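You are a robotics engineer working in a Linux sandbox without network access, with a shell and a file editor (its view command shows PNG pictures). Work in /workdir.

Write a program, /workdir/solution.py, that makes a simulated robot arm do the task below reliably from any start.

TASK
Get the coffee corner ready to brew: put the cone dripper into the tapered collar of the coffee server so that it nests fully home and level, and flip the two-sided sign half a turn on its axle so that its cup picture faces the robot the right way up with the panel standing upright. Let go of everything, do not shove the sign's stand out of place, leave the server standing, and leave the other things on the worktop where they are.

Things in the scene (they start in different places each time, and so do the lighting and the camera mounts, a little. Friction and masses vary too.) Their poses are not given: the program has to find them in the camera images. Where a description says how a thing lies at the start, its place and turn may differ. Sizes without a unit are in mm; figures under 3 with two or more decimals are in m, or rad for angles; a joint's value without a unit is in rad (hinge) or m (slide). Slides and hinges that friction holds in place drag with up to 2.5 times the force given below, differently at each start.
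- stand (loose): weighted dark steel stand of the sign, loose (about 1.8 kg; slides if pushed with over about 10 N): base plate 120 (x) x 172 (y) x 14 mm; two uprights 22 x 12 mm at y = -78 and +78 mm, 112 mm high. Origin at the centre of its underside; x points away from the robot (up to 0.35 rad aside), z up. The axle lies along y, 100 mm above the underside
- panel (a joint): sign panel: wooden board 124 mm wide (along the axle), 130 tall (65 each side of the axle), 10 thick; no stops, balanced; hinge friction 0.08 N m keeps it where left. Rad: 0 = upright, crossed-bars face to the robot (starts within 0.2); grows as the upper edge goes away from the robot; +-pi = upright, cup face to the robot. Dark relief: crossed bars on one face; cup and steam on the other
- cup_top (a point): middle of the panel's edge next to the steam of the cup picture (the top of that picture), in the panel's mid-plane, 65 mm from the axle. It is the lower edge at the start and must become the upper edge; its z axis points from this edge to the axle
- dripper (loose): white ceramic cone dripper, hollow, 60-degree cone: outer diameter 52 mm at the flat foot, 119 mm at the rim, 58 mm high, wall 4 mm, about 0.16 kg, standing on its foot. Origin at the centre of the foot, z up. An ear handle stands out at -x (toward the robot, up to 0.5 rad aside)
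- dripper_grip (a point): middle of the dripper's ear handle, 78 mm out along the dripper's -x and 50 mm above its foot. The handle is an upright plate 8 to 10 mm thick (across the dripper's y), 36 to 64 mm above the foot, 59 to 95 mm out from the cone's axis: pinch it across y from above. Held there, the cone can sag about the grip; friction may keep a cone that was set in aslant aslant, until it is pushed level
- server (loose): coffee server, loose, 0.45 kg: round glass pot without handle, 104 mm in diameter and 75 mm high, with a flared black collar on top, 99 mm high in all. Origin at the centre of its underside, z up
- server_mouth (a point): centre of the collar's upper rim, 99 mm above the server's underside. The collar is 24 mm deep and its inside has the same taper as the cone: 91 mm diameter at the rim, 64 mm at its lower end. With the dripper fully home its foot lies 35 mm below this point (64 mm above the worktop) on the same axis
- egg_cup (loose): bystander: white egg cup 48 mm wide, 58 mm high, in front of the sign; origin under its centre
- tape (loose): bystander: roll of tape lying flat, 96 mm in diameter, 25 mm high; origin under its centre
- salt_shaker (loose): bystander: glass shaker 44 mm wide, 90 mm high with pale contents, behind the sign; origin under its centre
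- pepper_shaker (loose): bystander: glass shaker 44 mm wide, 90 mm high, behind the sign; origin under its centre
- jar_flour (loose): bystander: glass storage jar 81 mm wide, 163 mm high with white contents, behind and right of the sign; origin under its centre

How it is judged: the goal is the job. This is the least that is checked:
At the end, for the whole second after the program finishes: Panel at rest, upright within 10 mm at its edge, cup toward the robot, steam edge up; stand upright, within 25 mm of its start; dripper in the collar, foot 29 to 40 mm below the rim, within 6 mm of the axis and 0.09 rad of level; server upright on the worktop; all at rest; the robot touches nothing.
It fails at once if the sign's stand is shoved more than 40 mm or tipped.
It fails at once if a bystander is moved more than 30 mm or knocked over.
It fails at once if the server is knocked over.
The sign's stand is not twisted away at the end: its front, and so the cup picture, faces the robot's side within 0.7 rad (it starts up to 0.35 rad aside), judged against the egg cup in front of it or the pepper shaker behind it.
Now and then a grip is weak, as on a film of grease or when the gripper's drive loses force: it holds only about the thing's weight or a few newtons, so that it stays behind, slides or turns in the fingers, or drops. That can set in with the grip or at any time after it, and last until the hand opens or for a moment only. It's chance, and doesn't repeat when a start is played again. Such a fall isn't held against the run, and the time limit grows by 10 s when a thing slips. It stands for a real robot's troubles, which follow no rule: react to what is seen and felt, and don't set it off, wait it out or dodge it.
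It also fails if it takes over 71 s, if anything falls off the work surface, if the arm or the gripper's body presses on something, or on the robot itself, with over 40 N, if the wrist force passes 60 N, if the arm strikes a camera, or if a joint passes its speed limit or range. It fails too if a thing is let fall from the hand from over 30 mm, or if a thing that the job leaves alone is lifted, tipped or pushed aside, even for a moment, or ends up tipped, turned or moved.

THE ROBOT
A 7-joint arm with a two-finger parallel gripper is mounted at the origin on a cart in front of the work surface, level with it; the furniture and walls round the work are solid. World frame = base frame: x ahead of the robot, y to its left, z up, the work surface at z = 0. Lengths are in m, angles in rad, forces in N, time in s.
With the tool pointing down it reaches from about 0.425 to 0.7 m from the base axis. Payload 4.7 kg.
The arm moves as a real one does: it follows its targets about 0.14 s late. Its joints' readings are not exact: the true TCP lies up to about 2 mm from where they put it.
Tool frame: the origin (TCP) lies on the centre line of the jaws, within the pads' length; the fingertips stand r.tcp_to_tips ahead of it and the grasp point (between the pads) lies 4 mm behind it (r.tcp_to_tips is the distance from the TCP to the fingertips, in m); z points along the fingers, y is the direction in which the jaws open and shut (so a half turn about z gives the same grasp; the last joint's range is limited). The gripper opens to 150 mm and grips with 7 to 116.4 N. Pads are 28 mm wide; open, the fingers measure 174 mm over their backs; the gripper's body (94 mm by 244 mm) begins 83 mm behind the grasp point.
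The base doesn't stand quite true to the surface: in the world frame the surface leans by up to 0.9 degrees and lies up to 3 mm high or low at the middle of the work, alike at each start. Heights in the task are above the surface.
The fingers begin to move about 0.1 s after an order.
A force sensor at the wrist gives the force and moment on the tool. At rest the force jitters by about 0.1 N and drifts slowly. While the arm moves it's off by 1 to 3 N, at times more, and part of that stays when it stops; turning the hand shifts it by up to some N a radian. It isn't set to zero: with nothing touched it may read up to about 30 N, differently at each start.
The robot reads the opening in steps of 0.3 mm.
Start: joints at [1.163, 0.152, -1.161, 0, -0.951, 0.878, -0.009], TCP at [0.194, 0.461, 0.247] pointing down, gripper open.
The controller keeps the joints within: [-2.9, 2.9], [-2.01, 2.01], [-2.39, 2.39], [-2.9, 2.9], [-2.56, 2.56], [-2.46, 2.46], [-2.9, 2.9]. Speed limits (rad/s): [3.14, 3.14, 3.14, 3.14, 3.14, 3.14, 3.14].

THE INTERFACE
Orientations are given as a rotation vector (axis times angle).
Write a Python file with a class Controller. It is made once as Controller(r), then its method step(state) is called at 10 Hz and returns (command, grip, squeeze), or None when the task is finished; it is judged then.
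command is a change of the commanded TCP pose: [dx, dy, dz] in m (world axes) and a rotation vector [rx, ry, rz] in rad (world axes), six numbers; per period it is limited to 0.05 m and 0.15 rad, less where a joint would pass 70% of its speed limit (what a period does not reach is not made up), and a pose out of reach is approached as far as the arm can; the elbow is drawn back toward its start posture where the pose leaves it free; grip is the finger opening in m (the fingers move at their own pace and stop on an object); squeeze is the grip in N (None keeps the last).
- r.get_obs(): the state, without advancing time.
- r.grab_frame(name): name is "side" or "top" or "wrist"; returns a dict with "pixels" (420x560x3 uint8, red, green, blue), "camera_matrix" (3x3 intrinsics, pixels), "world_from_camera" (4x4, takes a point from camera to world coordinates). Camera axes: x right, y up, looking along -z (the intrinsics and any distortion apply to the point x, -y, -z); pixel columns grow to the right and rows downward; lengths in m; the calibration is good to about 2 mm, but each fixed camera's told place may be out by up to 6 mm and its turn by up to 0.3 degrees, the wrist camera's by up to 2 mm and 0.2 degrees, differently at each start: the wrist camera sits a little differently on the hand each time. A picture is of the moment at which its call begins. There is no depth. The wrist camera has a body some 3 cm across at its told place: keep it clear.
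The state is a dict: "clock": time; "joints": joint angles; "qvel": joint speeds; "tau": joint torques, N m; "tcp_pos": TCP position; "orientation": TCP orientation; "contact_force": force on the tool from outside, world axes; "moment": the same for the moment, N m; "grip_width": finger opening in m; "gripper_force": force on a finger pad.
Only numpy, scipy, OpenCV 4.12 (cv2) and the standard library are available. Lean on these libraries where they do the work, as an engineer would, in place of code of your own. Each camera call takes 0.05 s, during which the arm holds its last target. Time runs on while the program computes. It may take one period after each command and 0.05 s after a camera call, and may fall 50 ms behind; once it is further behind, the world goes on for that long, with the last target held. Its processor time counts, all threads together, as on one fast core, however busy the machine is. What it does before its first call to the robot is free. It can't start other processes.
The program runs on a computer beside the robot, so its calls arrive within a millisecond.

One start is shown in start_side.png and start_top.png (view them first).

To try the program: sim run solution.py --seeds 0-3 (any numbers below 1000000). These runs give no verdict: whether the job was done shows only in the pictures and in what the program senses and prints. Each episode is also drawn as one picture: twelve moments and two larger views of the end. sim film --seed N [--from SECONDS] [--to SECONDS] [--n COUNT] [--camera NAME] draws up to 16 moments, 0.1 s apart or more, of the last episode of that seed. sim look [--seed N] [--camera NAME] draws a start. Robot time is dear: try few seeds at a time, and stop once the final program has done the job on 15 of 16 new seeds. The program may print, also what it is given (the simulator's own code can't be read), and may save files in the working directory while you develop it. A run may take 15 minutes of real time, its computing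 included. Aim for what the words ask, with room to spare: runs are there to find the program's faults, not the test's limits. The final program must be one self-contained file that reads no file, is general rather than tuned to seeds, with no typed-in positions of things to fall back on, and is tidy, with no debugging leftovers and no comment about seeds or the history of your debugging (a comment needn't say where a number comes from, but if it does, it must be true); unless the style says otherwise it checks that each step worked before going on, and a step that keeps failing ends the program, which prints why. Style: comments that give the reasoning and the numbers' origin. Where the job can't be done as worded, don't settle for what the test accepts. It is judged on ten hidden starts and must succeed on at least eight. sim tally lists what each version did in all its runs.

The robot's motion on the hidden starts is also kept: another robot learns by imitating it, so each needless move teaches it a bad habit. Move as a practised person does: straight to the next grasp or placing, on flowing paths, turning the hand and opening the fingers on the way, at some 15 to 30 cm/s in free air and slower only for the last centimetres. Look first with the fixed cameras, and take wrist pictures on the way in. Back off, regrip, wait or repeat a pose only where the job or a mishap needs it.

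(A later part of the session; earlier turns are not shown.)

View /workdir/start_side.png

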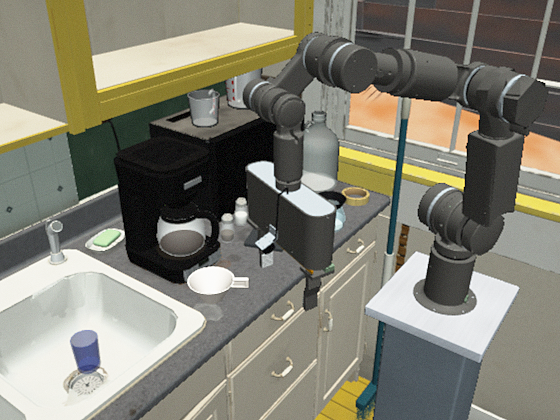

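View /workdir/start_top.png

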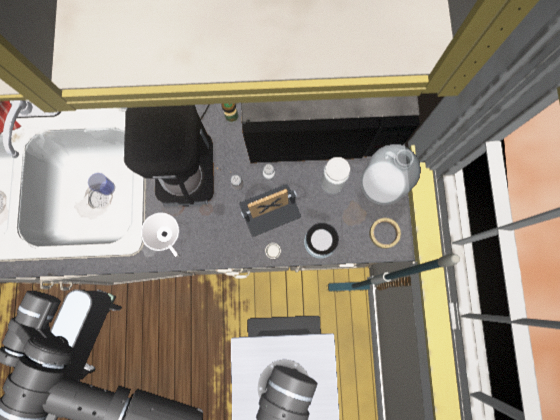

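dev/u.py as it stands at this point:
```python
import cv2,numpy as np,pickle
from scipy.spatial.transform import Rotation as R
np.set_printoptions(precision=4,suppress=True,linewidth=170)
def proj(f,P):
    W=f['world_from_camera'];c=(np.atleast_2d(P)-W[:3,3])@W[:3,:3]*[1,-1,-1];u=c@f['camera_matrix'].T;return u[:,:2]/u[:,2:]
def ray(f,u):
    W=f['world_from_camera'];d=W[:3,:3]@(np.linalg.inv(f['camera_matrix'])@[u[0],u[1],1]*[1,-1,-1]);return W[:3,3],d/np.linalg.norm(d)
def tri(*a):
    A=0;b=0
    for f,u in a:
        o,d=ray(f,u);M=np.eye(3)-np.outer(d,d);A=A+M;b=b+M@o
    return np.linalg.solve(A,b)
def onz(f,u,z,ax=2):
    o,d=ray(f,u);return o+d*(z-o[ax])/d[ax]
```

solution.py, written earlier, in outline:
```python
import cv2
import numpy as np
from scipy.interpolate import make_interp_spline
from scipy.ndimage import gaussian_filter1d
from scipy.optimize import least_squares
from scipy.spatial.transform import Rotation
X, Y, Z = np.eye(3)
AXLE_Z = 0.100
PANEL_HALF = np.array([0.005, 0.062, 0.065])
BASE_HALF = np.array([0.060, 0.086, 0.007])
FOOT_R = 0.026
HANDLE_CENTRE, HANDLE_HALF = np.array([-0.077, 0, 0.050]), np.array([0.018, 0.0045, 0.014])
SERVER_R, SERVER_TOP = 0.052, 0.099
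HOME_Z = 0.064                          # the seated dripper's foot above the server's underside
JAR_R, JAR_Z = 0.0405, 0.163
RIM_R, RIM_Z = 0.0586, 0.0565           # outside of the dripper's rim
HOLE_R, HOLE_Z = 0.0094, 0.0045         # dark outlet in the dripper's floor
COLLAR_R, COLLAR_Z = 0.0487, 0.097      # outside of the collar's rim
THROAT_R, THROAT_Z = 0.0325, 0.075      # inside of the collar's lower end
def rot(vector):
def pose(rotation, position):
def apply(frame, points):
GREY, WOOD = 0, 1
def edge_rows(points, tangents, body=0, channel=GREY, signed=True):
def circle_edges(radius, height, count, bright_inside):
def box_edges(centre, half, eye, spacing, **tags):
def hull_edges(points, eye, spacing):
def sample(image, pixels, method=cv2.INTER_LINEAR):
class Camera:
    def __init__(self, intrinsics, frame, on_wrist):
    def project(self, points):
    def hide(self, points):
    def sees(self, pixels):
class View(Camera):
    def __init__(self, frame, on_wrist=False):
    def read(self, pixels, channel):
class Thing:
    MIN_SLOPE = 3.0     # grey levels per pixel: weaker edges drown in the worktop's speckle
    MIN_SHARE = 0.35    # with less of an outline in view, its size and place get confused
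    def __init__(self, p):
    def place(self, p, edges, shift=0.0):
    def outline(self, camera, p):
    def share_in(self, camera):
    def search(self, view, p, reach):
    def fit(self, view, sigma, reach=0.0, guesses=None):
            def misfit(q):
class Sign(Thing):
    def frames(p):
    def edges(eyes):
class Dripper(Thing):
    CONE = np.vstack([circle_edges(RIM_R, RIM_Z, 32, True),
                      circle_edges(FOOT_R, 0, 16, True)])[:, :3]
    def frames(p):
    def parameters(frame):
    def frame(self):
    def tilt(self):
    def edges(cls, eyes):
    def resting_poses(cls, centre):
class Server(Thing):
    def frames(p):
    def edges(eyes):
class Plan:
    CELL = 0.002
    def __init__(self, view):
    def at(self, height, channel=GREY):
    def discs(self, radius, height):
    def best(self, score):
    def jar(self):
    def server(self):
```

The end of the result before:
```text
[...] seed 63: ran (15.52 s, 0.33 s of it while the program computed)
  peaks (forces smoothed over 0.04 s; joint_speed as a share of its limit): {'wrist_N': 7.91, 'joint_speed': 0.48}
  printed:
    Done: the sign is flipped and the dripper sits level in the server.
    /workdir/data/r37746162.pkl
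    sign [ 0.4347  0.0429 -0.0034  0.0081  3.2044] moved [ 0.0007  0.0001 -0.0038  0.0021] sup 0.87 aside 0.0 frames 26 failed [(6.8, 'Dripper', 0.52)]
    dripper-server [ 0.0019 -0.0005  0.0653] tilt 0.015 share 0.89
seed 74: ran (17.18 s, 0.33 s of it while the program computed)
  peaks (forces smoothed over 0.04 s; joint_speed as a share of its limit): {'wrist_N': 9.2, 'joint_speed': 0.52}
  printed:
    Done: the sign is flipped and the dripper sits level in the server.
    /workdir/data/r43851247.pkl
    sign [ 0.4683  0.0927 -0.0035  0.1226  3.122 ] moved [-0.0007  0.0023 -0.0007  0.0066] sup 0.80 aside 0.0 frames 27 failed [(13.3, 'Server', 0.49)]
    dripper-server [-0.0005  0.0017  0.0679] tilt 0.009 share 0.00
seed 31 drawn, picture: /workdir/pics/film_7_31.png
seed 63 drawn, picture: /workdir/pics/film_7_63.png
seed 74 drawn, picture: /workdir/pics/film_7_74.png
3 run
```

```bash
cd /workdir; python3 dev/show.py data/r34827579.pkl fli 1 7.5; cp m.png m2.png; python3 dev/show.py data/r43851247.pkl fi 0 17;  python3 dev/show.py data/r37746162.pkl fl 4 7
```

View /workdir/m2.png

View /workdir/m.png

View /workdir/pics/film_7_31.png

```text
1.43 Server True 1.00 54 [0.4585 0.1728 0.0009]
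1.58 Server True 1.00 96 [0.4583 0.173  0.0019]
2.03 Sign True 0.89 79 [ 0.6232  0.0867 -0.0008 -0.0167 -0.0768]
2.18 Sign True 0.87 109 [ 0.6228  0.0868 -0.0011 -0.0191 -0.0711]
2.43 Sign True 0.88 137 [ 0.6224  0.087  -0.0006 -0.015  -0.0729]
5.48 Sign True 0.83 87 [ 0.6225  0.086  -0.0006 -0.0167  2.3107]
6.43 Sign True 0.83 76 [ 0.6227  0.0865 -0.0018 -0.0178  3.0534]
6.78 Sign True 0.84 73 [ 0.6292  0.0866 -0.0018  0.0379  3.0626]
7.43 Sign True 0.59 64 [ 0.6352  0.0862 -0.0005  0.0575  3.1086]
1.03 [0.26  0.381 0.241 0.937 0.108] [0.2217 0.4221 0.2433] [ 1.2 -1.  -0.2] 0.0495 0  ach_behind_panel/move/
1.13 [0.276 0.364 0.24  0.888 0.131] [0.2345 0.4034 0.2422] [ 0.8 -2.2 -0.4] 0.0275 0  ach_behind_panel/move/
1.23 [0.293 0.347 0.239 0.839 0.154] [0.2501 0.3868 0.2412] [-0.  -2.4  0.6] 0.0064 0  ach_behind_panel/move/
1.33 [0.309 0.33  0.238 0.791 0.176] [0.2659 0.37   0.24  ] [ 1.3 -2.2 -1.4] 0.0007 0  ach_behind_panel/move/
1.43 [0.335 0.306 0.236 0.719 0.209] [0.282  0.3535 0.2388] [ 0.4 -1.6 -0.9] 0.0003 0  ach_behind_panel/move/
1.58 [0.36  0.281 0.235 0.647 0.242] [0.3063 0.3292 0.2372] [ 1.7 -2.  -1. ] 0.0003 0  ach_behind_panel/move/
1.73 [0.377 0.265 0.234 0.6   0.264] [0.3295 0.3038 0.2348] [ 1.  -1.6  0.7] 0.0003 0  ach_behind_panel/move/
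1.83 [0.395 0.249 0.232 0.553 0.286] [0.3461 0.2883 0.2333] [ 1.7 -2.9 -0.3] 0.0003 0  ach_behind_panel/move/
1.93 [0.412 0.233 0.231 0.506 0.308] [0.3645 0.271  0.232 ] [ 1.1 -1.8 -0.2] 0.0003 0  ach_behind_panel/move/
2.03 [0.436 0.208 0.229 0.436 0.34 ] [0.3831 0.2531 0.2307] [ 1.3 -1.8 -0.3] 0.0003 0  ach_behind_panel/move/
2.18 [0.461 0.183 0.227 0.366 0.373] [0.4078 0.2273 0.229 ] [ 1.2 -4.3 -1.3] 0.0003 0  ach_behind_panel/move/
2.33 [0.478 0.167 0.226 0.319 0.394] [0.4289 0.2072 0.2268] [-0.4 -2.7  0.8] 0.0003 0  ach_behind_panel/move/
2.43 [0.504 0.144 0.224 0.253 0.425] [0.4464 0.1923 0.2255] [ 0.5 -2.2 -1.9] 0.0003 0  ach_behind_panel/move/
2.58 [0.523 0.128 0.223 0.208 0.446] [0.4714 0.1665 0.2262] [-0.6 -3.7 -0.7] 0.0003 0  ach_behind_panel/move/
2.68 [0.541 0.113 0.222 0.164 0.467] [0.4909 0.1498 0.225 ] [ 0.5 -1.2 -0.1] 0.0003 0  ach_behind_panel/move/
2.78 [0.56  0.098 0.221 0.121 0.487] [0.5104 0.1321 0.2235] [ 0.8 -3.  -0.4] 0.0003 0  ach_behind_panel/move/
2.88 [0.579 0.083 0.22  0.078 0.507] [0.5277 0.1161 0.22  ] [ 0.3 -2.7 -1. ] 0.0003 0  ach_behind_panel/move/
2.98 [0.597 0.07  0.219 0.039 0.525] [0.5461 0.101  0.2154] [-0.1 -3.1 -1.5] 0.0003 0  ach_behind_panel/move/
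3.08 [0.612 0.061 0.215 0.012 0.537] [0.5676 0.087  0.2156] [ 1.2 -2.8 -0.4] 0.0003 0  ach_behind_panel/move/
3.18 [ 0.624  0.055  0.208 -0.004  0.545] [0.5881 0.0742 0.2161] [ 1.2 -2.8  0.3] 0.0003 0  ach_behind_panel/move/
3.28 [ 0.635  0.052  0.195 -0.012  0.549] [0.6048 0.0641 0.2135] [ 0.4 -3.3  0. ] 0.0003 0  ach_behind_panel/move/
3.38 [ 0.644  0.051  0.182 -0.014  0.55 ] [0.6185 0.0575 0.2078] [-0.3 -4.3  0.2] 0.0003 0  ach_behind_panel/move/
3.48 [ 0.65   0.051  0.173 -0.015  0.55 ] [0.6305 0.0535 0.1976] [ 0.3 -3.  -0.9] 0.0003 0  ach_behind_panel/move/
3.58 [ 0.654  0.051  0.166 -0.015  0.55 ] [0.6399 0.0516 0.1855] [ 1.7 -3.4 -0.2] 0.0003 0  ach_behind_panel/move/
3.68 [ 0.656  0.051  0.164 -0.015  0.55 ] [0.6477 0.0509 0.1767] [ 0.6 -3.  -0.2] 0.0003 0  ach_behind_panel/move/
3.78 [ 0.656  0.051  0.163 -0.015  0.55 ] [0.6528 0.0507 0.1699] [ 0.7 -2.4 -0.6] 0.0003 0  ach_behind_panel/move/
3.88 [ 0.653  0.051  0.164 -0.015  0.55 ] [0.6558 0.0506 0.1663] [ 0.6 -2.3 -0.7] 0.0003 0  flip_sign/move/
3.98 [ 0.645  0.051  0.165 -0.015  0.55 ] [0.6568 0.0505 0.1654] [ 0.2 -2.9 -0.9] 0.0003 0  flip_sign/move/
4.08 [ 0.633  0.051  0.166 -0.015  0.55 ] [0.657  0.0504 0.1658] [ 3.1 -2.8  0.1] 0.0003 0  flip_sign/move/
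4.18 [ 0.622  0.051  0.164 -0.015  0.55 ] [0.6505 0.0493 0.165 ] [ 1.2 -2.7 -0.6] 0.0003 0  flip_sign/move/
4.28 [ 0.61   0.051  0.16  -0.015  0.55 ] [0.6405 0.0489 0.1662] [ 3.4 -2.7 -0.7] 0.0003 1  flip_sign/move/
4.38 [ 0.599  0.051  0.157 -0.015  0.55 ] [0.6292 0.0492 0.1661] [ 2.6 -3.1  0.6] 0.0003 1  flip_sign/move/
4.48 [ 0.588  0.052  0.152 -0.015  0.55 ] [0.6181 0.0495 0.1641] [ 2.  -4.   2.2] 0.0003 1  flip_sign/move/
4.58 [ 0.578  0.052  0.144 -0.015  0.55 ] [0.6061 0.0497 0.1599] [ 2.6 -2.8 -1.4] 0.0003 1  flip_sign/move/
4.68 [ 0.571  0.052  0.135 -0.015  0.55 ] [0.5956 0.0502 0.1555] [ 3.9 -3.3  0.5] 0.0003 1  flip_sign/move/
4.78 [ 0.566  0.052  0.124 -0.015  0.55 ] [0.5864 0.0506 0.1496] [ 2.9 -2.7  0.7] 0.0003 1  flip_sign/move/
4.88 [ 0.563  0.052  0.112 -0.015  0.55 ] [0.5782 0.0508 0.1411] [ 2.8 -1.8  1.3] 0.0003 1  flip_sign/move/
4.98 [ 0.563  0.052  0.1   -0.015  0.55 ] [0.5708 0.0507 0.1301] [ 2.2 -1.7  1.5] 0.0003 1  flip_sign/move/
5.08 [ 0.565  0.052  0.089 -0.015  0.55 ] [0.5661 0.0507 0.1181] [ 1.7 -2.3 -0.1] 0.0003 1  flip_sign/move/
5.18 [ 0.57   0.052  0.078 -0.015  0.55 ] [0.5648 0.0508 0.1079] [ 0.8 -4.3  1.2] 0.0003 1  flip_sign/move/
5.28 [ 0.577  0.052  0.068 -0.015  0.55 ] [0.5659 0.0509 0.0962] [ 0.3 -4.5  2.3] 0.0003 1  flip_sign/move/
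5.38 [ 0.585  0.052  0.061 -0.015  0.55 ] [0.569  0.0516 0.0846] [-0.  -4.6  2.3] 0.0003 1  flip_sign/move/
5.48 [ 0.594  0.051  0.056 -0.016  0.55 ] [0.5743 0.0521 0.0739] [ 0.2 -5.5  4.8] 0.0003 2  flip_sign/move/
5.63 [ 0.599  0.051  0.054 -0.016  0.55 ] [0.5779 0.0523 0.0572] [-2.9 -2.   2.3] 0.0003 1  flip_sign/move/
5.73 [ 0.603  0.05   0.052 -0.017  0.55 ] [0.5845 0.0521 0.0526] [-1.  -2.3  3. ] 0.0003 1  flip_sign/move/
5.83 [ 0.603  0.05   0.052 -0.017  0.55 ] [0.5905 0.0519 0.0499] [-1.1 -2.3  2.7] 0.0003 1  flip_sign/move/
5.93 [ 0.603  0.05   0.052 -0.017  0.55 ] [0.5942 0.0516 0.0479] [-1.7 -1.6  1.6] 0.0003 1  flip_sign/settle/
6.03 [ 0.603  0.05   0.052 -0.017  0.55 ] [0.5959 0.0515 0.0473] [-1.8 -2.2  2.1] 0.0003 1  flip_sign/settle/
6.13 [ 0.603  0.05   0.052 -0.017  0.55 ] [0.5964 0.0515 0.0472] [-1.8 -2.1  2. ] 0.0003 1  flip_sign/settle/
6.23 [ 0.603  0.05   0.052 -0.017  0.55 ] [0.5966 0.0515 0.0471] [-1.8 -2.1  1.9] 0.0003 1  flip_sign/settle/
6.33 [ 0.603  0.05   0.052 -0.017  0.55 ] [0.5967 0.0515 0.0471] [-1.9 -2.3  1.5] 0.0003 1  flip_sign/settle/
6.43 [ 0.605  0.051  0.051 -0.017  0.55 ] [0.5971 0.0514 0.0472] [-2.5 -2.1 -0.7] 0.0003 1  flip_sign/move/
6.58 [ 0.607  0.051  0.05  -0.018  0.55 ] [0.599  0.0512 0.0477] [-3.7 -2.6 -2.7] 0.0003 1  flip_sign/move/
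6.68 [ 0.607  0.051  0.05  -0.018  0.55 ] [0.6026 0.051  0.0488] [-2.7 -2.2 -2.5] 0.0003 1  flip_sign/settle/
6.78 [ 0.609  0.051  0.05  -0.009  0.55 ] [0.6059 0.0509 0.0493] [-1.5 -2.7 -2.4] 0.0003 1  flip_sign/move/
6.93 [0.613 0.051 0.05  0.006 0.55 ] [0.6073 0.0508 0.0493] [-2.9 -2.7 -1.3] 0.0003 1  flip_sign/move/
7.03 [0.615 0.05  0.05  0.018 0.55 ] [0.6087 0.0509 0.0492] [-3.  -2.5 -1.6] 0.0003 1  flip_sign/move/
7.13 [0.618 0.05  0.05  0.029 0.55 ] [0.6114 0.0507 0.049 ] [-2.6 -2.5 -2.2] 0.0003 1  flip_sign/move/
7.23 [0.62  0.05  0.049 0.037 0.55 ] [0.6142 0.0504 0.049 ] [-2.1 -2.6 -1.3] 0.0003 1  flip_sign/move/
7.33 [0.62  0.05  0.049 0.038 0.55 ] [0.617  0.0501 0.049 ] [-2.3 -2.8 -1.5] 0.0003 1  flip_sign/move/
7.43 [0.618 0.05  0.052 0.038 0.55 ] [0.619  0.0499 0.049 ] [-2.  -2.8 -1.5] 0.0003 1  st_dripper/grasp/move/
0.05 Sign True 0.99 142 [ 0.4642  0.0837  0.0002  0.1173 -0.0415]
0.05 Dripper True 0.89 129 [ 0.4443 -0.3385  0.0002 -0.0749 -0.0005 -0.0423]
0.05 Server True 1.00 108 [ 0.4368  0.3413 -0.0001]
0.43 Server True 1.00 42 [ 0.4385  0.3508 -0.0011]
0.98 Server True 0.70 80 [ 0.4411  0.3468 -0.0038]
1.13 Server True 0.77 98 [ 0.4421  0.3465 -0.0051]
1.68 Sign True 0.78 65 [ 0.4679  0.0904 -0.0003  0.1171 -0.0315]
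1.93 Sign True 0.76 97 [ 0.4679  0.0909 -0.0011  0.1169 -0.025 ]
2.18 Sign True 0.83 121 [ 0.469   0.0904 -0.0029  0.116  -0.0277]
5.03 Sign True 0.79 91 [ 0.4691  0.0926 -0.0036  0.1198  2.4049]
5.88 Sign True 0.85 94 [ 0.4683  0.0927 -0.0036  0.1231  3.0641]
6.63 Sign True 0.80 92 [ 0.4683  0.0927 -0.0035  0.1226  3.122 ]
8.38 Dripper True 0.84 63 [ 0.4465 -0.3272  0.0011 -0.0966  0.0198 -0.0305]
8.53 Dripper True 0.70 98 [ 0.4476 -0.3293 -0.0047 -0.095   0.0134 -0.0189]
8.78 Dripper True 0.69 119 [ 0.4465 -0.3293 -0.001  -0.1098  0.0247 -0.0428]
10.43 Dripper True 1.00 63 [ 0.4484 -0.3285 -0.0014 -0.1098 -0.0029 -0.0062]
10.68 Dripper True 1.00 63 [ 0.4485 -0.3282 -0.0014 -0.1055 -0.003  -0.0046]
10.93 Dripper True 1.00 63 [ 0.4437 -0.3241  0.0195 -0.1044  0.0117  0.0064]
11.28 Dripper True 1.00 63 [ 0.449  -0.3238  0.1011 -0.108  -0.0063  0.0005]
11.63 Dripper True 1.00 63 [ 0.4506 -0.2787  0.1503 -0.1037 -0.0135 -0.0094]
11.98 Dripper True 1.00 63 [ 0.4489 -0.1878  0.176  -0.0995 -0.011  -0.0045]
12.33 Dripper True 1.00 63 [ 0.4456 -0.092   0.1882 -0.0846 -0.0061  0.0001]
12.68 Dripper True 1.00 63 [ 0.4437  0.0032  0.1914 -0.0802 -0.0027 -0.0004]
13.03 Dripper True 1.00 63 [ 0.4355  0.0975  0.1899 -0.0781  0.0046 -0.0041]
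13.28 Dripper True 1.00 63 [ 0.4371  0.1527  0.1856 -0.0941 -0.0013 -0.0195]
13.28 Server False 0.49 66 [ 0.4421  0.3465 -0.0051]
13.63 Dripper True 1.00 64 [ 0.4356  0.25    0.168  -0.0851 -0.0097 -0.0138]
13.98 Dripper True 1.00 64 [ 0.4319  0.3286  0.1339 -0.0741 -0.0049 -0.0091]
15.83 Dripper True 1.00 59 [ 0.4416  0.3482  0.0628 -0.0907 -0.0086  0.0037]
4.97 Sign True 0.84 86 [ 0.4348  0.0428 -0.0024  0.0107  2.2566]
5.92 Sign True 0.87 82 [ 0.4347  0.0429 -0.0034  0.0081  3.2044]
6.58 Dripper True 0.57 56 [ 0.5685 -0.197  -0.0001 -0.0242  0.0411 -0.037 ]
6.83 Dripper False 0.52 92 [ 0.5685 -0.197  -0.0001 -0.0242  0.0411 -0.037 ]
6.97 Dripper True 0.57 112 [ 0.5662 -0.1921  0.0017 -0.0413  0.0112 -0.0034]
4.08 [0.39  0.042 0.145 0.006 0.55 ] [0.4174 0.0418 0.1596] [ 2.1 -1.9  0.4] 0.0003 1  flip_sign/move/
4.17 [0.383 0.042 0.136 0.006 0.55 ] [0.4072 0.042  0.1557] [ 2.4 -1.8  0. ] 0.0003 1  flip_sign/move/
4.28 [0.378 0.042 0.125 0.006 0.55 ] [0.3977 0.042  0.1494] [ 1.5 -1.7  1.2] 0.0003 1  flip_sign/move/
4.38 [0.375 0.042 0.113 0.006 0.55 ] [0.3898 0.0421 0.141 ] [ 1.8 -2.1  0.8] 0.0003 1  flip_sign/move/
4.47 [0.375 0.042 0.101 0.006 0.55 ] [0.3839 0.0421 0.131 ] [ 1.1 -1.6  1.5] 0.0003 1  flip_sign/move/
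4.58 [0.377 0.042 0.09  0.006 0.55 ] [0.3802 0.0421 0.1197] [ 0.8 -0.7  2.5] 0.0003 1  flip_sign/move/
4.67 [0.382 0.042 0.079 0.006 0.55 ] [0.3781 0.0421 0.1077] [-1.4 -1.2  1.8] 0.0003 1  flip_sign/move/
4.78 [0.389 0.042 0.069 0.006 0.55 ] [0.3794 0.0422 0.0964] [-0.2 -2.2  2.6] 0.0003 1  flip_sign/move/
4.88 [0.397 0.043 0.062 0.006 0.55 ] [0.3823 0.0428 0.0849] [-0.4 -1.4  1.9] 0.0003 1  flip_sign/move/
4.97 [0.408 0.043 0.055 0.008 0.55 ] [0.3871 0.0428 0.0742] [-3.  -0.7  2.9] 0.0003 2  flip_sign/move/
5.12 [0.414 0.043 0.052 0.009 0.55 ] [0.3965 0.0428 0.0639] [-2.6 -1.6  4.9] 0.0003 2  flip_sign/move/
5.22 [0.419 0.043 0.05  0.011 0.55 ] [0.4027 0.0424 0.0561] [-1.5 -0.5  3.4] 0.0003 1  flip_sign/move/
5.33 [0.419 0.043 0.05  0.011 0.55 ] [0.406  0.0416 0.0478] [-3.2 -0.6  2.2] 0.0003 1  flip_sign/move/
5.42 [0.419 0.043 0.05  0.011 0.55 ] [0.4097 0.0414 0.0439] [-2.4 -1.8  1.3] 0.0003 1  flip_sign/settle/
5.53 [0.419 0.043 0.05  0.011 0.55 ] [0.4126 0.0414 0.0437] [-3.  -1.6 -0.5] 0.0003 1  flip_sign/settle/
5.62 [0.419 0.043 0.05  0.011 0.55 ] [0.4137 0.0415 0.0439] [-3.8 -1.  -3.1] 0.0003 1  flip_sign/settle/
5.72 [0.419 0.043 0.05  0.011 0.55 ] [0.4154 0.0416 0.0453] [-3.1 -2.1 -3.2] 0.0003 1  flip_sign/settle/
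5.83 [0.419 0.043 0.05  0.011 0.55 ] [0.4171 0.0418 0.0468] [-3.3 -2.1 -3.2] 0.0003 2  flip_sign/settle/
5.92 [0.418 0.043 0.052 0.011 0.55 ] [0.418  0.0419 0.0476] [-3.9 -2.  -3.7] 0.0003 2  st_dripper/grasp/move/
6.08 [0.414 0.043 0.059 0.011 0.55 ] [0.4186 0.042  0.0483] [-3.8 -2.  -3.6] 0.0003 2  st_dripper/grasp/move/
6.17 [0.406 0.042 0.071 0.011 0.55 ] [0.4191 0.0422 0.0504] [-3.1 -1.4 -4.7] 0.0003 2  st_dripper/grasp/move/
6.28 [0.396 0.042 0.087 0.011 0.55 ] [0.4183 0.0419 0.0585] [-1.4 -1.2 -1.8] 0.0003 0  st_dripper/grasp/move/
6.38 [0.385 0.042 0.106 0.011 0.549] [0.4148 0.0418 0.0716] [-0.7 -2.  -0.1] 0.0003 0  st_dripper/grasp/move/
6.47 [0.375 0.039 0.121 0.01  0.547] [0.4057 0.0414 0.0861] [-0.3 -1.1 -1.3] 0.0003 0  st_dripper/grasp/move/
6.58 [0.368 0.029 0.135 0.01  0.536] [0.3957 0.0412 0.1041] [-0.5 -0.8  0.4] 0.0003 0  st_dripper/grasp/move/
6.72 [0.365 0.016 0.14  0.008 0.524] [0.3831 0.042  0.1242] [-0.5 -1.5 -0.2] 0.0244 0  st_dripper/grasp/move/
6.83 [ 0.367 -0.013  0.142  0.004  0.493] [0.3753 0.0348 0.1333] [-1.4 -0.5  0. ] 0.0414 0  st_dripper/grasp/move/
6.97 [ 0.376 -0.048  0.142 -0.009  0.453] [0.3713 0.0193 0.1425] [-1.9 -1.6 -0.4] 0.0447 0  st_dripper/grasp/move/
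```

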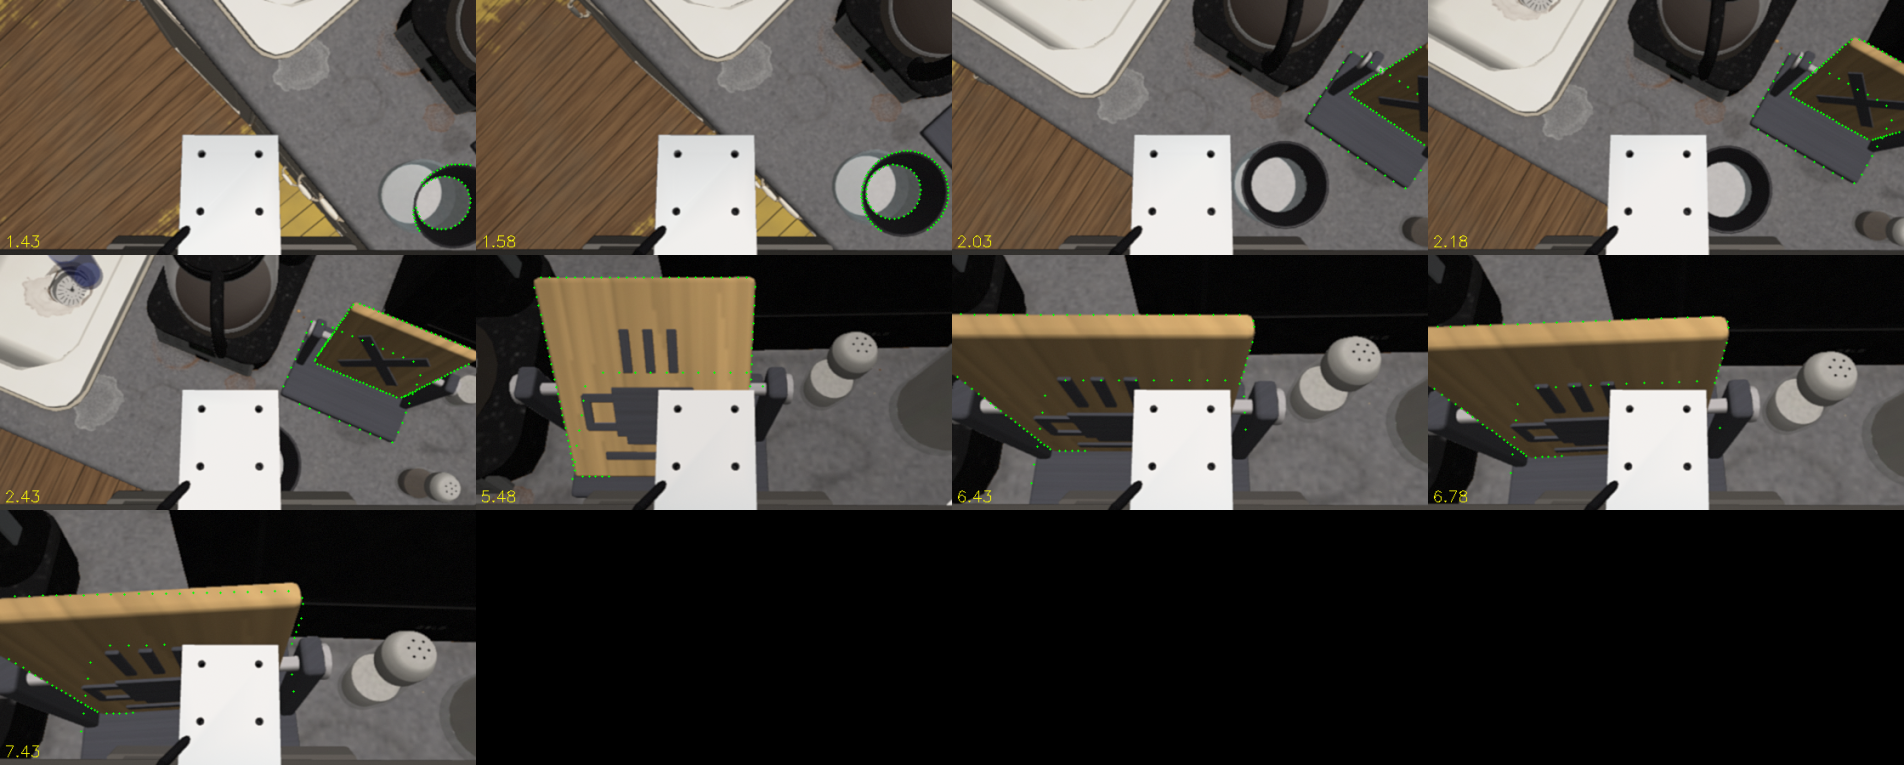

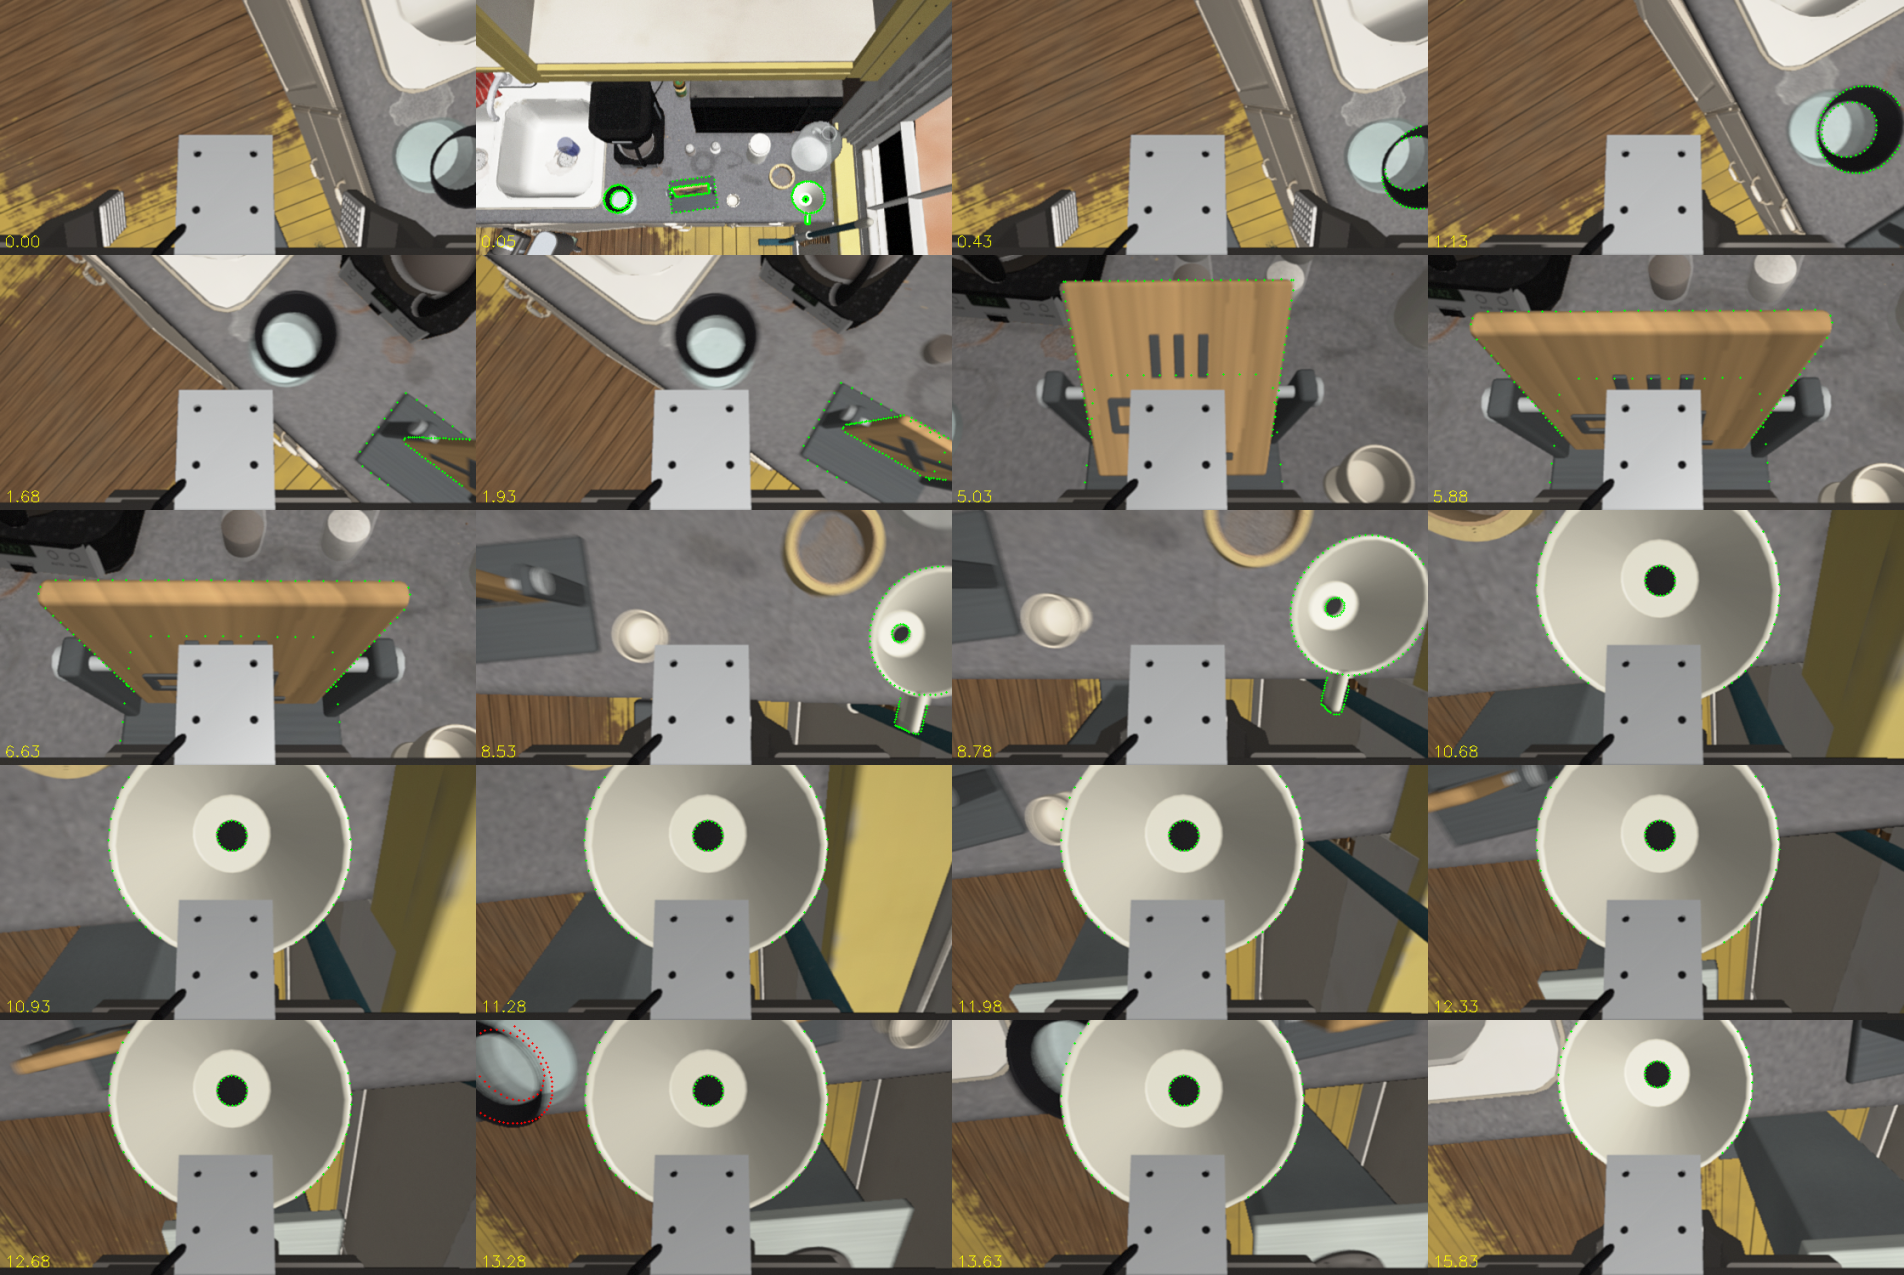

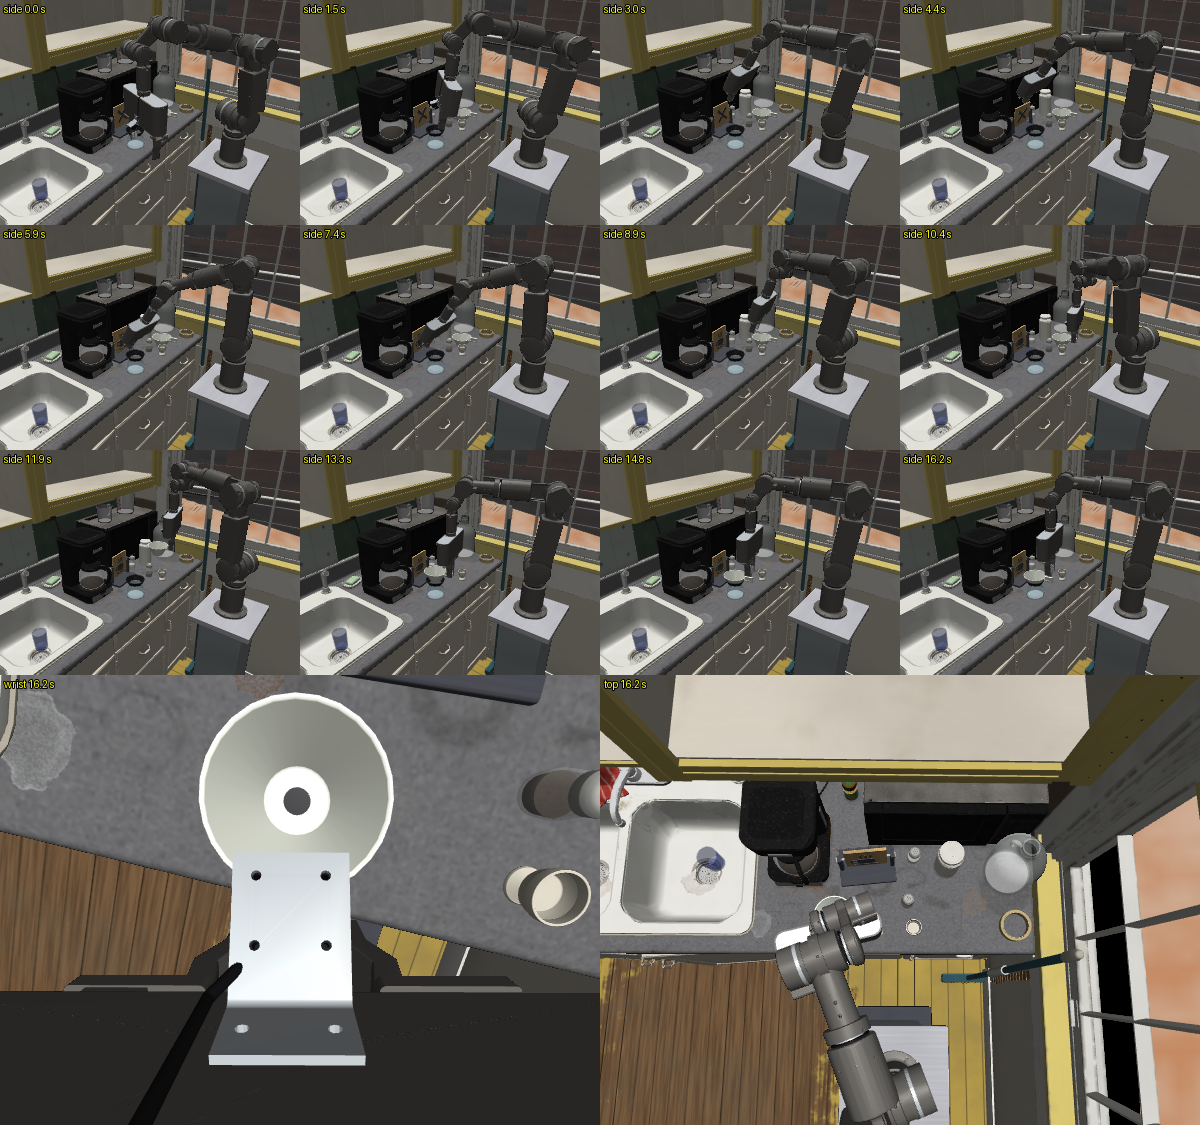

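```bash
cd /workdir/dev; python3 -c "
from u import *
import sys;sys.path.insert(0,'..');import solution as S
for f,a,b in(('r34827579',4.6,7.2),('r43851247',4.6,6.8)):
  L=pickle.load(open(f'../data/{f}.pkl','rb'))
  for st,q,*_ in L['log']:
    if a<st['clock']<b:
        H=S.rot(st['orientation'])@S.TOOL_FROM_HAND
        print('%.2f'%st['clock'],st['joints'][[1,2,4,5]],st['tau'][[1,2,4,5]].round(2),'lean %.3f'%np.arcsin(H[2,0]),((st['tcp_pos']-q[:3])*1000).round(1),st['contact_force'].round(1),st['moment'].round(2),round(st['gripper_force'],2))
F={round(t,2):f['pixels'][...,::-1] for n,t,f in L['frames']}
cv2.imwrite('../m.png',cv2.resize(np.hstack([F[13.28][:200,:140],F[8.78][30:230,360:],F[1.13][60:260,420:]]),None,fx=4,fy=4,interpolation=0))
print(F[8.78][110,365:395,1],F[8.78][113,430:470,1],F[13.28][90,50:85,1])
print(L['frames'][0][2].keys())
"
```

View /workdir/m.png

```text
4.68 [-0.1116 -1.7975 -0.6919  0.2127] [-32.82  15.35   1.14  -2.64] lean 0.559 [24.6 -1.6 20.7] [-7.3 -6.1  5.2] [-0.    0.23 -0.22] 1.14
4.78 [-0.1351 -1.8325 -0.6944  0.1976] [-31.02  15.02   1.13  -2.53] lean 0.560 [20.7 -1.3 25.5] [-8.3 -5.6  5.4] [ 0.02  0.19 -0.2 ] 1.12
4.88 [-0.152  -1.8666 -0.6945  0.1809] [-29.71  14.86   2.29  -2.55] lean 0.560 [15.4 -1.2 28.7] [-8.4 -4.7  6.1] [ 0.05  0.16 -0.18] 1.11
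4.98 [-0.1612 -1.898  -0.6941  0.1633] [-28.64  14.82   5.76  -2.71] lean 0.557 [ 8.3 -1.3 29.7] [-9.  -4.5  6.2] [ 0.11  0.23 -0.15] 1.07
5.08 [-0.1622 -1.9265 -0.6868  0.1461] [-14.21  15.64   5.8   -2.74] lean 0.554 [ 1.3 -1.2 29.4] [-9.5 -5.1  4.7] [ 0.04  0.28 -0.18] 1.02
5.18 [-0.1576 -1.9486 -0.6754  0.1296] [-7.05 14.78  6.05 -3.04] lean 0.556 [-4.8 -1.1 30.1] [-10.5  -7.2   6. ] [-0.13  0.43 -0.27] 1.06
5.28 [-0.1416 -1.9638 -0.6611  0.113 ] [-7.98 15.17  6.15 -3.12] lean 0.556 [-10.9  -0.8  28. ] [-11.   -7.4   7. ] [-0.21  0.44 -0.32] 1.04
5.38 [-0.1175 -1.971  -0.6454  0.0995] [-9.1  15.66  6.61 -3.48] lean 0.554 [-16.3  -0.   23.8] [-11.3  -7.5   7. ] [-0.26  0.63 -0.35] 1.05
5.48 [-0.0876 -1.971  -0.6281  0.0885] [-8.97 24.6   6.1  -3.15] lean 0.552 [-19.9   1.1  18.1] [-11.   -8.4   9.5] [-0.41  0.43 -0.48] 1.74
5.63 [-0.0468 -1.9698 -0.6087  0.0804] [-11.31  37.2    7.15  -3.89] lean 0.540 [-21.4   1.6   3.7] [-14.2  -4.9   7. ] [ 0.08  0.82 -0.17] 1.32
5.73 [-0.0219 -1.9584 -0.5973  0.0781] [-13.27  34.97   6.5   -3.44] lean 0.540 [-18.2   1.7   0.3] [-12.2  -5.2   7.7] [ 0.14  0.79 -0.12] 1.3
5.83 [-0.0018 -1.9469 -0.5885  0.0773] [-13.67  34.36   6.39  -3.39] lean 0.540 [-12.5   1.5  -2.3] [-12.3  -5.2   7.5] [ 0.19  0.83 -0.1 ] 1.26
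5.93 [ 0.0112 -1.9392 -0.5833  0.0774] [-14.8   34.75   6.59  -3.23] lean 0.540 [-8.8  1.2 -4.3] [-12.9  -4.4   6.3] [ 0.21  0.91 -0.08] 1.21
6.03 [ 0.0165 -1.9359 -0.5809  0.0775] [-14.25  34.83   6.72  -2.99] lean 0.540 [-7.1  1.1 -4.9] [-13.   -5.1   6.9] [ 0.17  0.93 -0.11] 1.19
6.13 [ 0.0179 -1.9351 -0.5799  0.0775] [-13.78  34.92   6.78  -2.71] lean 0.541 [-6.6  1.1 -5. ] [-13.1  -5.    6.8] [ 0.15  0.96 -0.12] 1.19
6.23 [ 0.0182 -1.9351 -0.5793  0.0776] [-13.84  34.9    6.84  -2.64] lean 0.541 [-6.4  1.1 -5.1] [-13.   -5.    6.7] [ 0.14  0.98 -0.13] 1.19
6.33 [ 0.0183 -1.9351 -0.5789  0.0776] [-13.78  35.35   7.02  -2.55] lean 0.541 [-6.3  1.1 -5.1] [-13.2  -5.2   6.3] [ 0.13  1.04 -0.15] 1.21
6.43 [ 0.0195 -1.9338 -0.5786  0.078 ] [-15.13  37.16   7.76  -2.23] lean 0.541 [-8.1  0.8 -3.9] [-13.7  -5.    4.1] [ 0.16  1.43 -0.13] 1.32
6.58 [ 0.0229 -1.9298 -0.5775  0.0785] [-15.84  39.33   8.7   -1.89] lean 0.543 [-8.4  0.4 -2.3] [-14.9  -5.5   2. ] [ 0.07  1.8  -0.17] 1.4
6.68 [ 0.0286 -1.9237 -0.5738  0.0784] [-16.09  38.4    8.44  -1.59] lean 0.547 [-4.8  0.2 -1.2] [-14.   -5.    2.2] [ 0.09  1.69 -0.19] 1.28
6.78 [ 0.035  -1.918  -0.5701  0.0782] [-17.21  37.86   7.97  -1.26] lean 0.550 [-3.3  0.2 -0.7] [-12.8  -5.6   2.4] [ 0.05  1.53 -0.16] 1.1
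6.93 [ 0.0385 -1.9145 -0.5684  0.08  ] [-15.94  38.29   8.34  -1.61] lean 0.550 [-5.3  0.3 -0.5] [-14.2  -5.6   3.5] [ 0.08  1.63 -0.17] 1.44
7.03 [ 0.0422 -1.9109 -0.5667  0.0808] [-16.11  38.53   8.53  -1.72] lean 0.549 [-6.6  0.5 -0.5] [-14.3  -5.4   3.2] [ 0.    1.65 -0.19] 1.45
7.13 [ 0.0486 -1.9046 -0.5638  0.0813] [-16.85  38.43   8.34  -1.68] lean 0.549 [-6.6  0.4 -0.5] [-13.9  -5.4   2.5] [ 0.09  1.66 -0.11] 1.45
4.63 [-0.6527 -2.2502 -0.8708  0.126 ] [-7.37 15.23  5.54 -2.57] lean 0.556 [ 0.9 -1.2 29.4] [ 3.4  0.2 -1.9] [-0.02  0.24  0.01] 1.26
4.73 [-0.6493 -2.2751 -0.8604  0.1072] [ 6.68 14.47  5.55 -2.69] lean 0.557 [-5.2 -1.9 29.2] [ 1.5  0.5 -1.1] [-0.13  0.4  -0.04] 1.29
4.83 [-0.6323 -2.2944 -0.845   0.0859] [ 6.23 15.04  5.84 -2.89] lean 0.558 [-11.   -2.4  27. ] [ 2.6 -1.  -2. ] [-0.35  0.36 -0.17] 1.26
4.93 [-0.6034 -2.3067 -0.8256  0.0663] [ 5.09 15.62  6.22 -3.12] lean 0.556 [-15.6  -2.2  22.2] [-0.1 -1.1 -1.3] [-0.46  0.51 -0.24] 2.2
5.03 [-0.5665 -2.3111 -0.8019  0.0494] [ 3.85 15.28  6.22 -3.29] lean 0.555 [-17.4  -3.2  17.2] [-0.3 -0.9 -0.3] [-0.45  0.56 -0.26] 2.11
5.18 [-0.5182 -2.3108 -0.7717  0.0334] [ 3.68 24.15  6.08 -3.24] lean 0.552 [-14.1  -3.1   8.9] [-0.9  0.2  0.6] [-0.12  0.7  -0.02] 1.82
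5.28 [-0.4879 -2.3112 -0.7547  0.0274] [ 0.71 36.09  6.46 -3.6 ] lean 0.544 [-13.8  -3.7   1.6] [-1.2  0.2 -1.1] [-0.11  0.9   0.01] 1.53
5.38 [-0.4626 -2.3079 -0.742   0.0243] [-0.95 35.98  6.78 -3.75] lean 0.538 [-11.   -3.3  -4.1] [-0.7 -0.7 -2.1] [-0.29  0.97 -0.11] 1.42
5.48 [-0.4478 -2.3035 -0.7338  0.0218] [-1.35 35.37  6.71 -3.88] lean 0.538 [-7.8 -2.5 -5.7] [-0.8 -0.8 -1.9] [-0.34  1.   -0.14] 1.37
5.58 [-0.4424 -2.3019 -0.731   0.0211] [-0.64 35.29  6.71 -3.8 ] lean 0.538 [-6.8 -2.2 -6.3] [-1.3 -0.7 -1.7] [-0.35  1.01 -0.15] 1.34
5.68 [-0.441  -2.3015 -0.7302  0.021 ] [-0.34 35.45  6.76 -3.85] lean 0.538 [-6.5 -2.1 -6.5] [-1.3 -0.6 -1.8] [-0.35  1.02 -0.15] 1.34
5.78 [-0.4407 -2.3013 -0.73    0.021 ] [-0.2  35.48  6.84 -3.94] lean 0.538 [-6.4 -2.1 -6.5] [-1.4 -0.8 -1.8] [-0.37  1.02 -0.16] 1.34
5.88 [-0.4406 -2.3013 -0.7299  0.021 ] [-0.16 35.5   6.92 -3.93] lean 0.538 [-8.4 -2.5 -6. ] [-1.3 -0.7 -1.7] [-0.37  1.03 -0.16] 1.34
6.03 [-0.4396 -2.3009 -0.7294  0.0209] [ 0.44 35.63  6.8  -4.  ] lean 0.538 [-9.  -2.6 -5.8] [-1.8 -0.1 -1.6] [-0.22  1.05 -0.06] 1.35
6.13 [-0.4349 -2.2989 -0.727   0.02  ] [-0.54 35.55  6.78 -3.84] lean 0.539 [-7.6 -2.6 -6. ] [-1.8  0.5 -2.1] [-0.06  1.1   0.05] 1.36
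6.23 [-0.4309 -2.2972 -0.7251  0.0193] [-0.79 35.44  6.72 -3.82] lean 0.539 [-6.6 -2.5 -6.2] [-1.5  1.2 -1.9] [-0.04  1.1   0.07] 1.34
6.33 [-0.4294 -2.2965 -0.7244  0.0191] [-0.66 35.44  6.74 -3.74] lean 0.539 [-6.2 -2.5 -6.2] [-1.5  0.8 -1.9] [-0.06  1.1   0.04] 1.33
6.43 [-0.429  -2.2964 -0.7242  0.0191] [-0.57 35.55  6.71 -3.74] lean 0.539 [-6.2 -2.4 -6.4] [-1.4  0.1 -2.2] [-0.2   1.06 -0.05] 1.19
6.53 [-0.4289 -2.2964 -0.7242  0.0191] [-0.6  35.49  6.77 -3.8 ] lean 0.539 [-6.2 -2.4 -6.4] [-1.6  0.2 -1.8] [-0.2   1.06 -0.04] 1.28
6.63 [-0.4289 -2.2964 -0.7242  0.0191] [-0.51 35.53  6.72 -3.85] lean 0.539 [-4.7 -2.2 -8.8] [-1.5  0.2 -1.7] [-0.19  1.06 -0.04] 1.3
6.78 [-0.4289 -2.2963 -0.7242  0.0191] [-13.88  35.94   5.53  -3.42] lean 0.539 [ -0.5  -1.7 -15.8] [-1.5 -0.  -1.9] [-0.21  1.07 -0.05] 1.27
[119 119 118 118 120 118 119 121 118 117 119 119 118 117 118 118 117 118 117 118 117 117 117 117 116 118 118 118 119 119] [242 242 243 242 238 227 210 186 157 125  76  54  54  56  55  56  56  54  55  56  55  54  56  57  55  54  63  98 138 173 201 222 233 242 242 241 241 241 241 241] [119 121 121 124 125 125 127 125 128 127 127 127 126 122 114 106 101  90  80  70  55  37  21  14  17  16  21  43  65  73  80  93  98 105 113]
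dict_keys(['pixels', 'camera_matrix', 'world_from_camera'])
```

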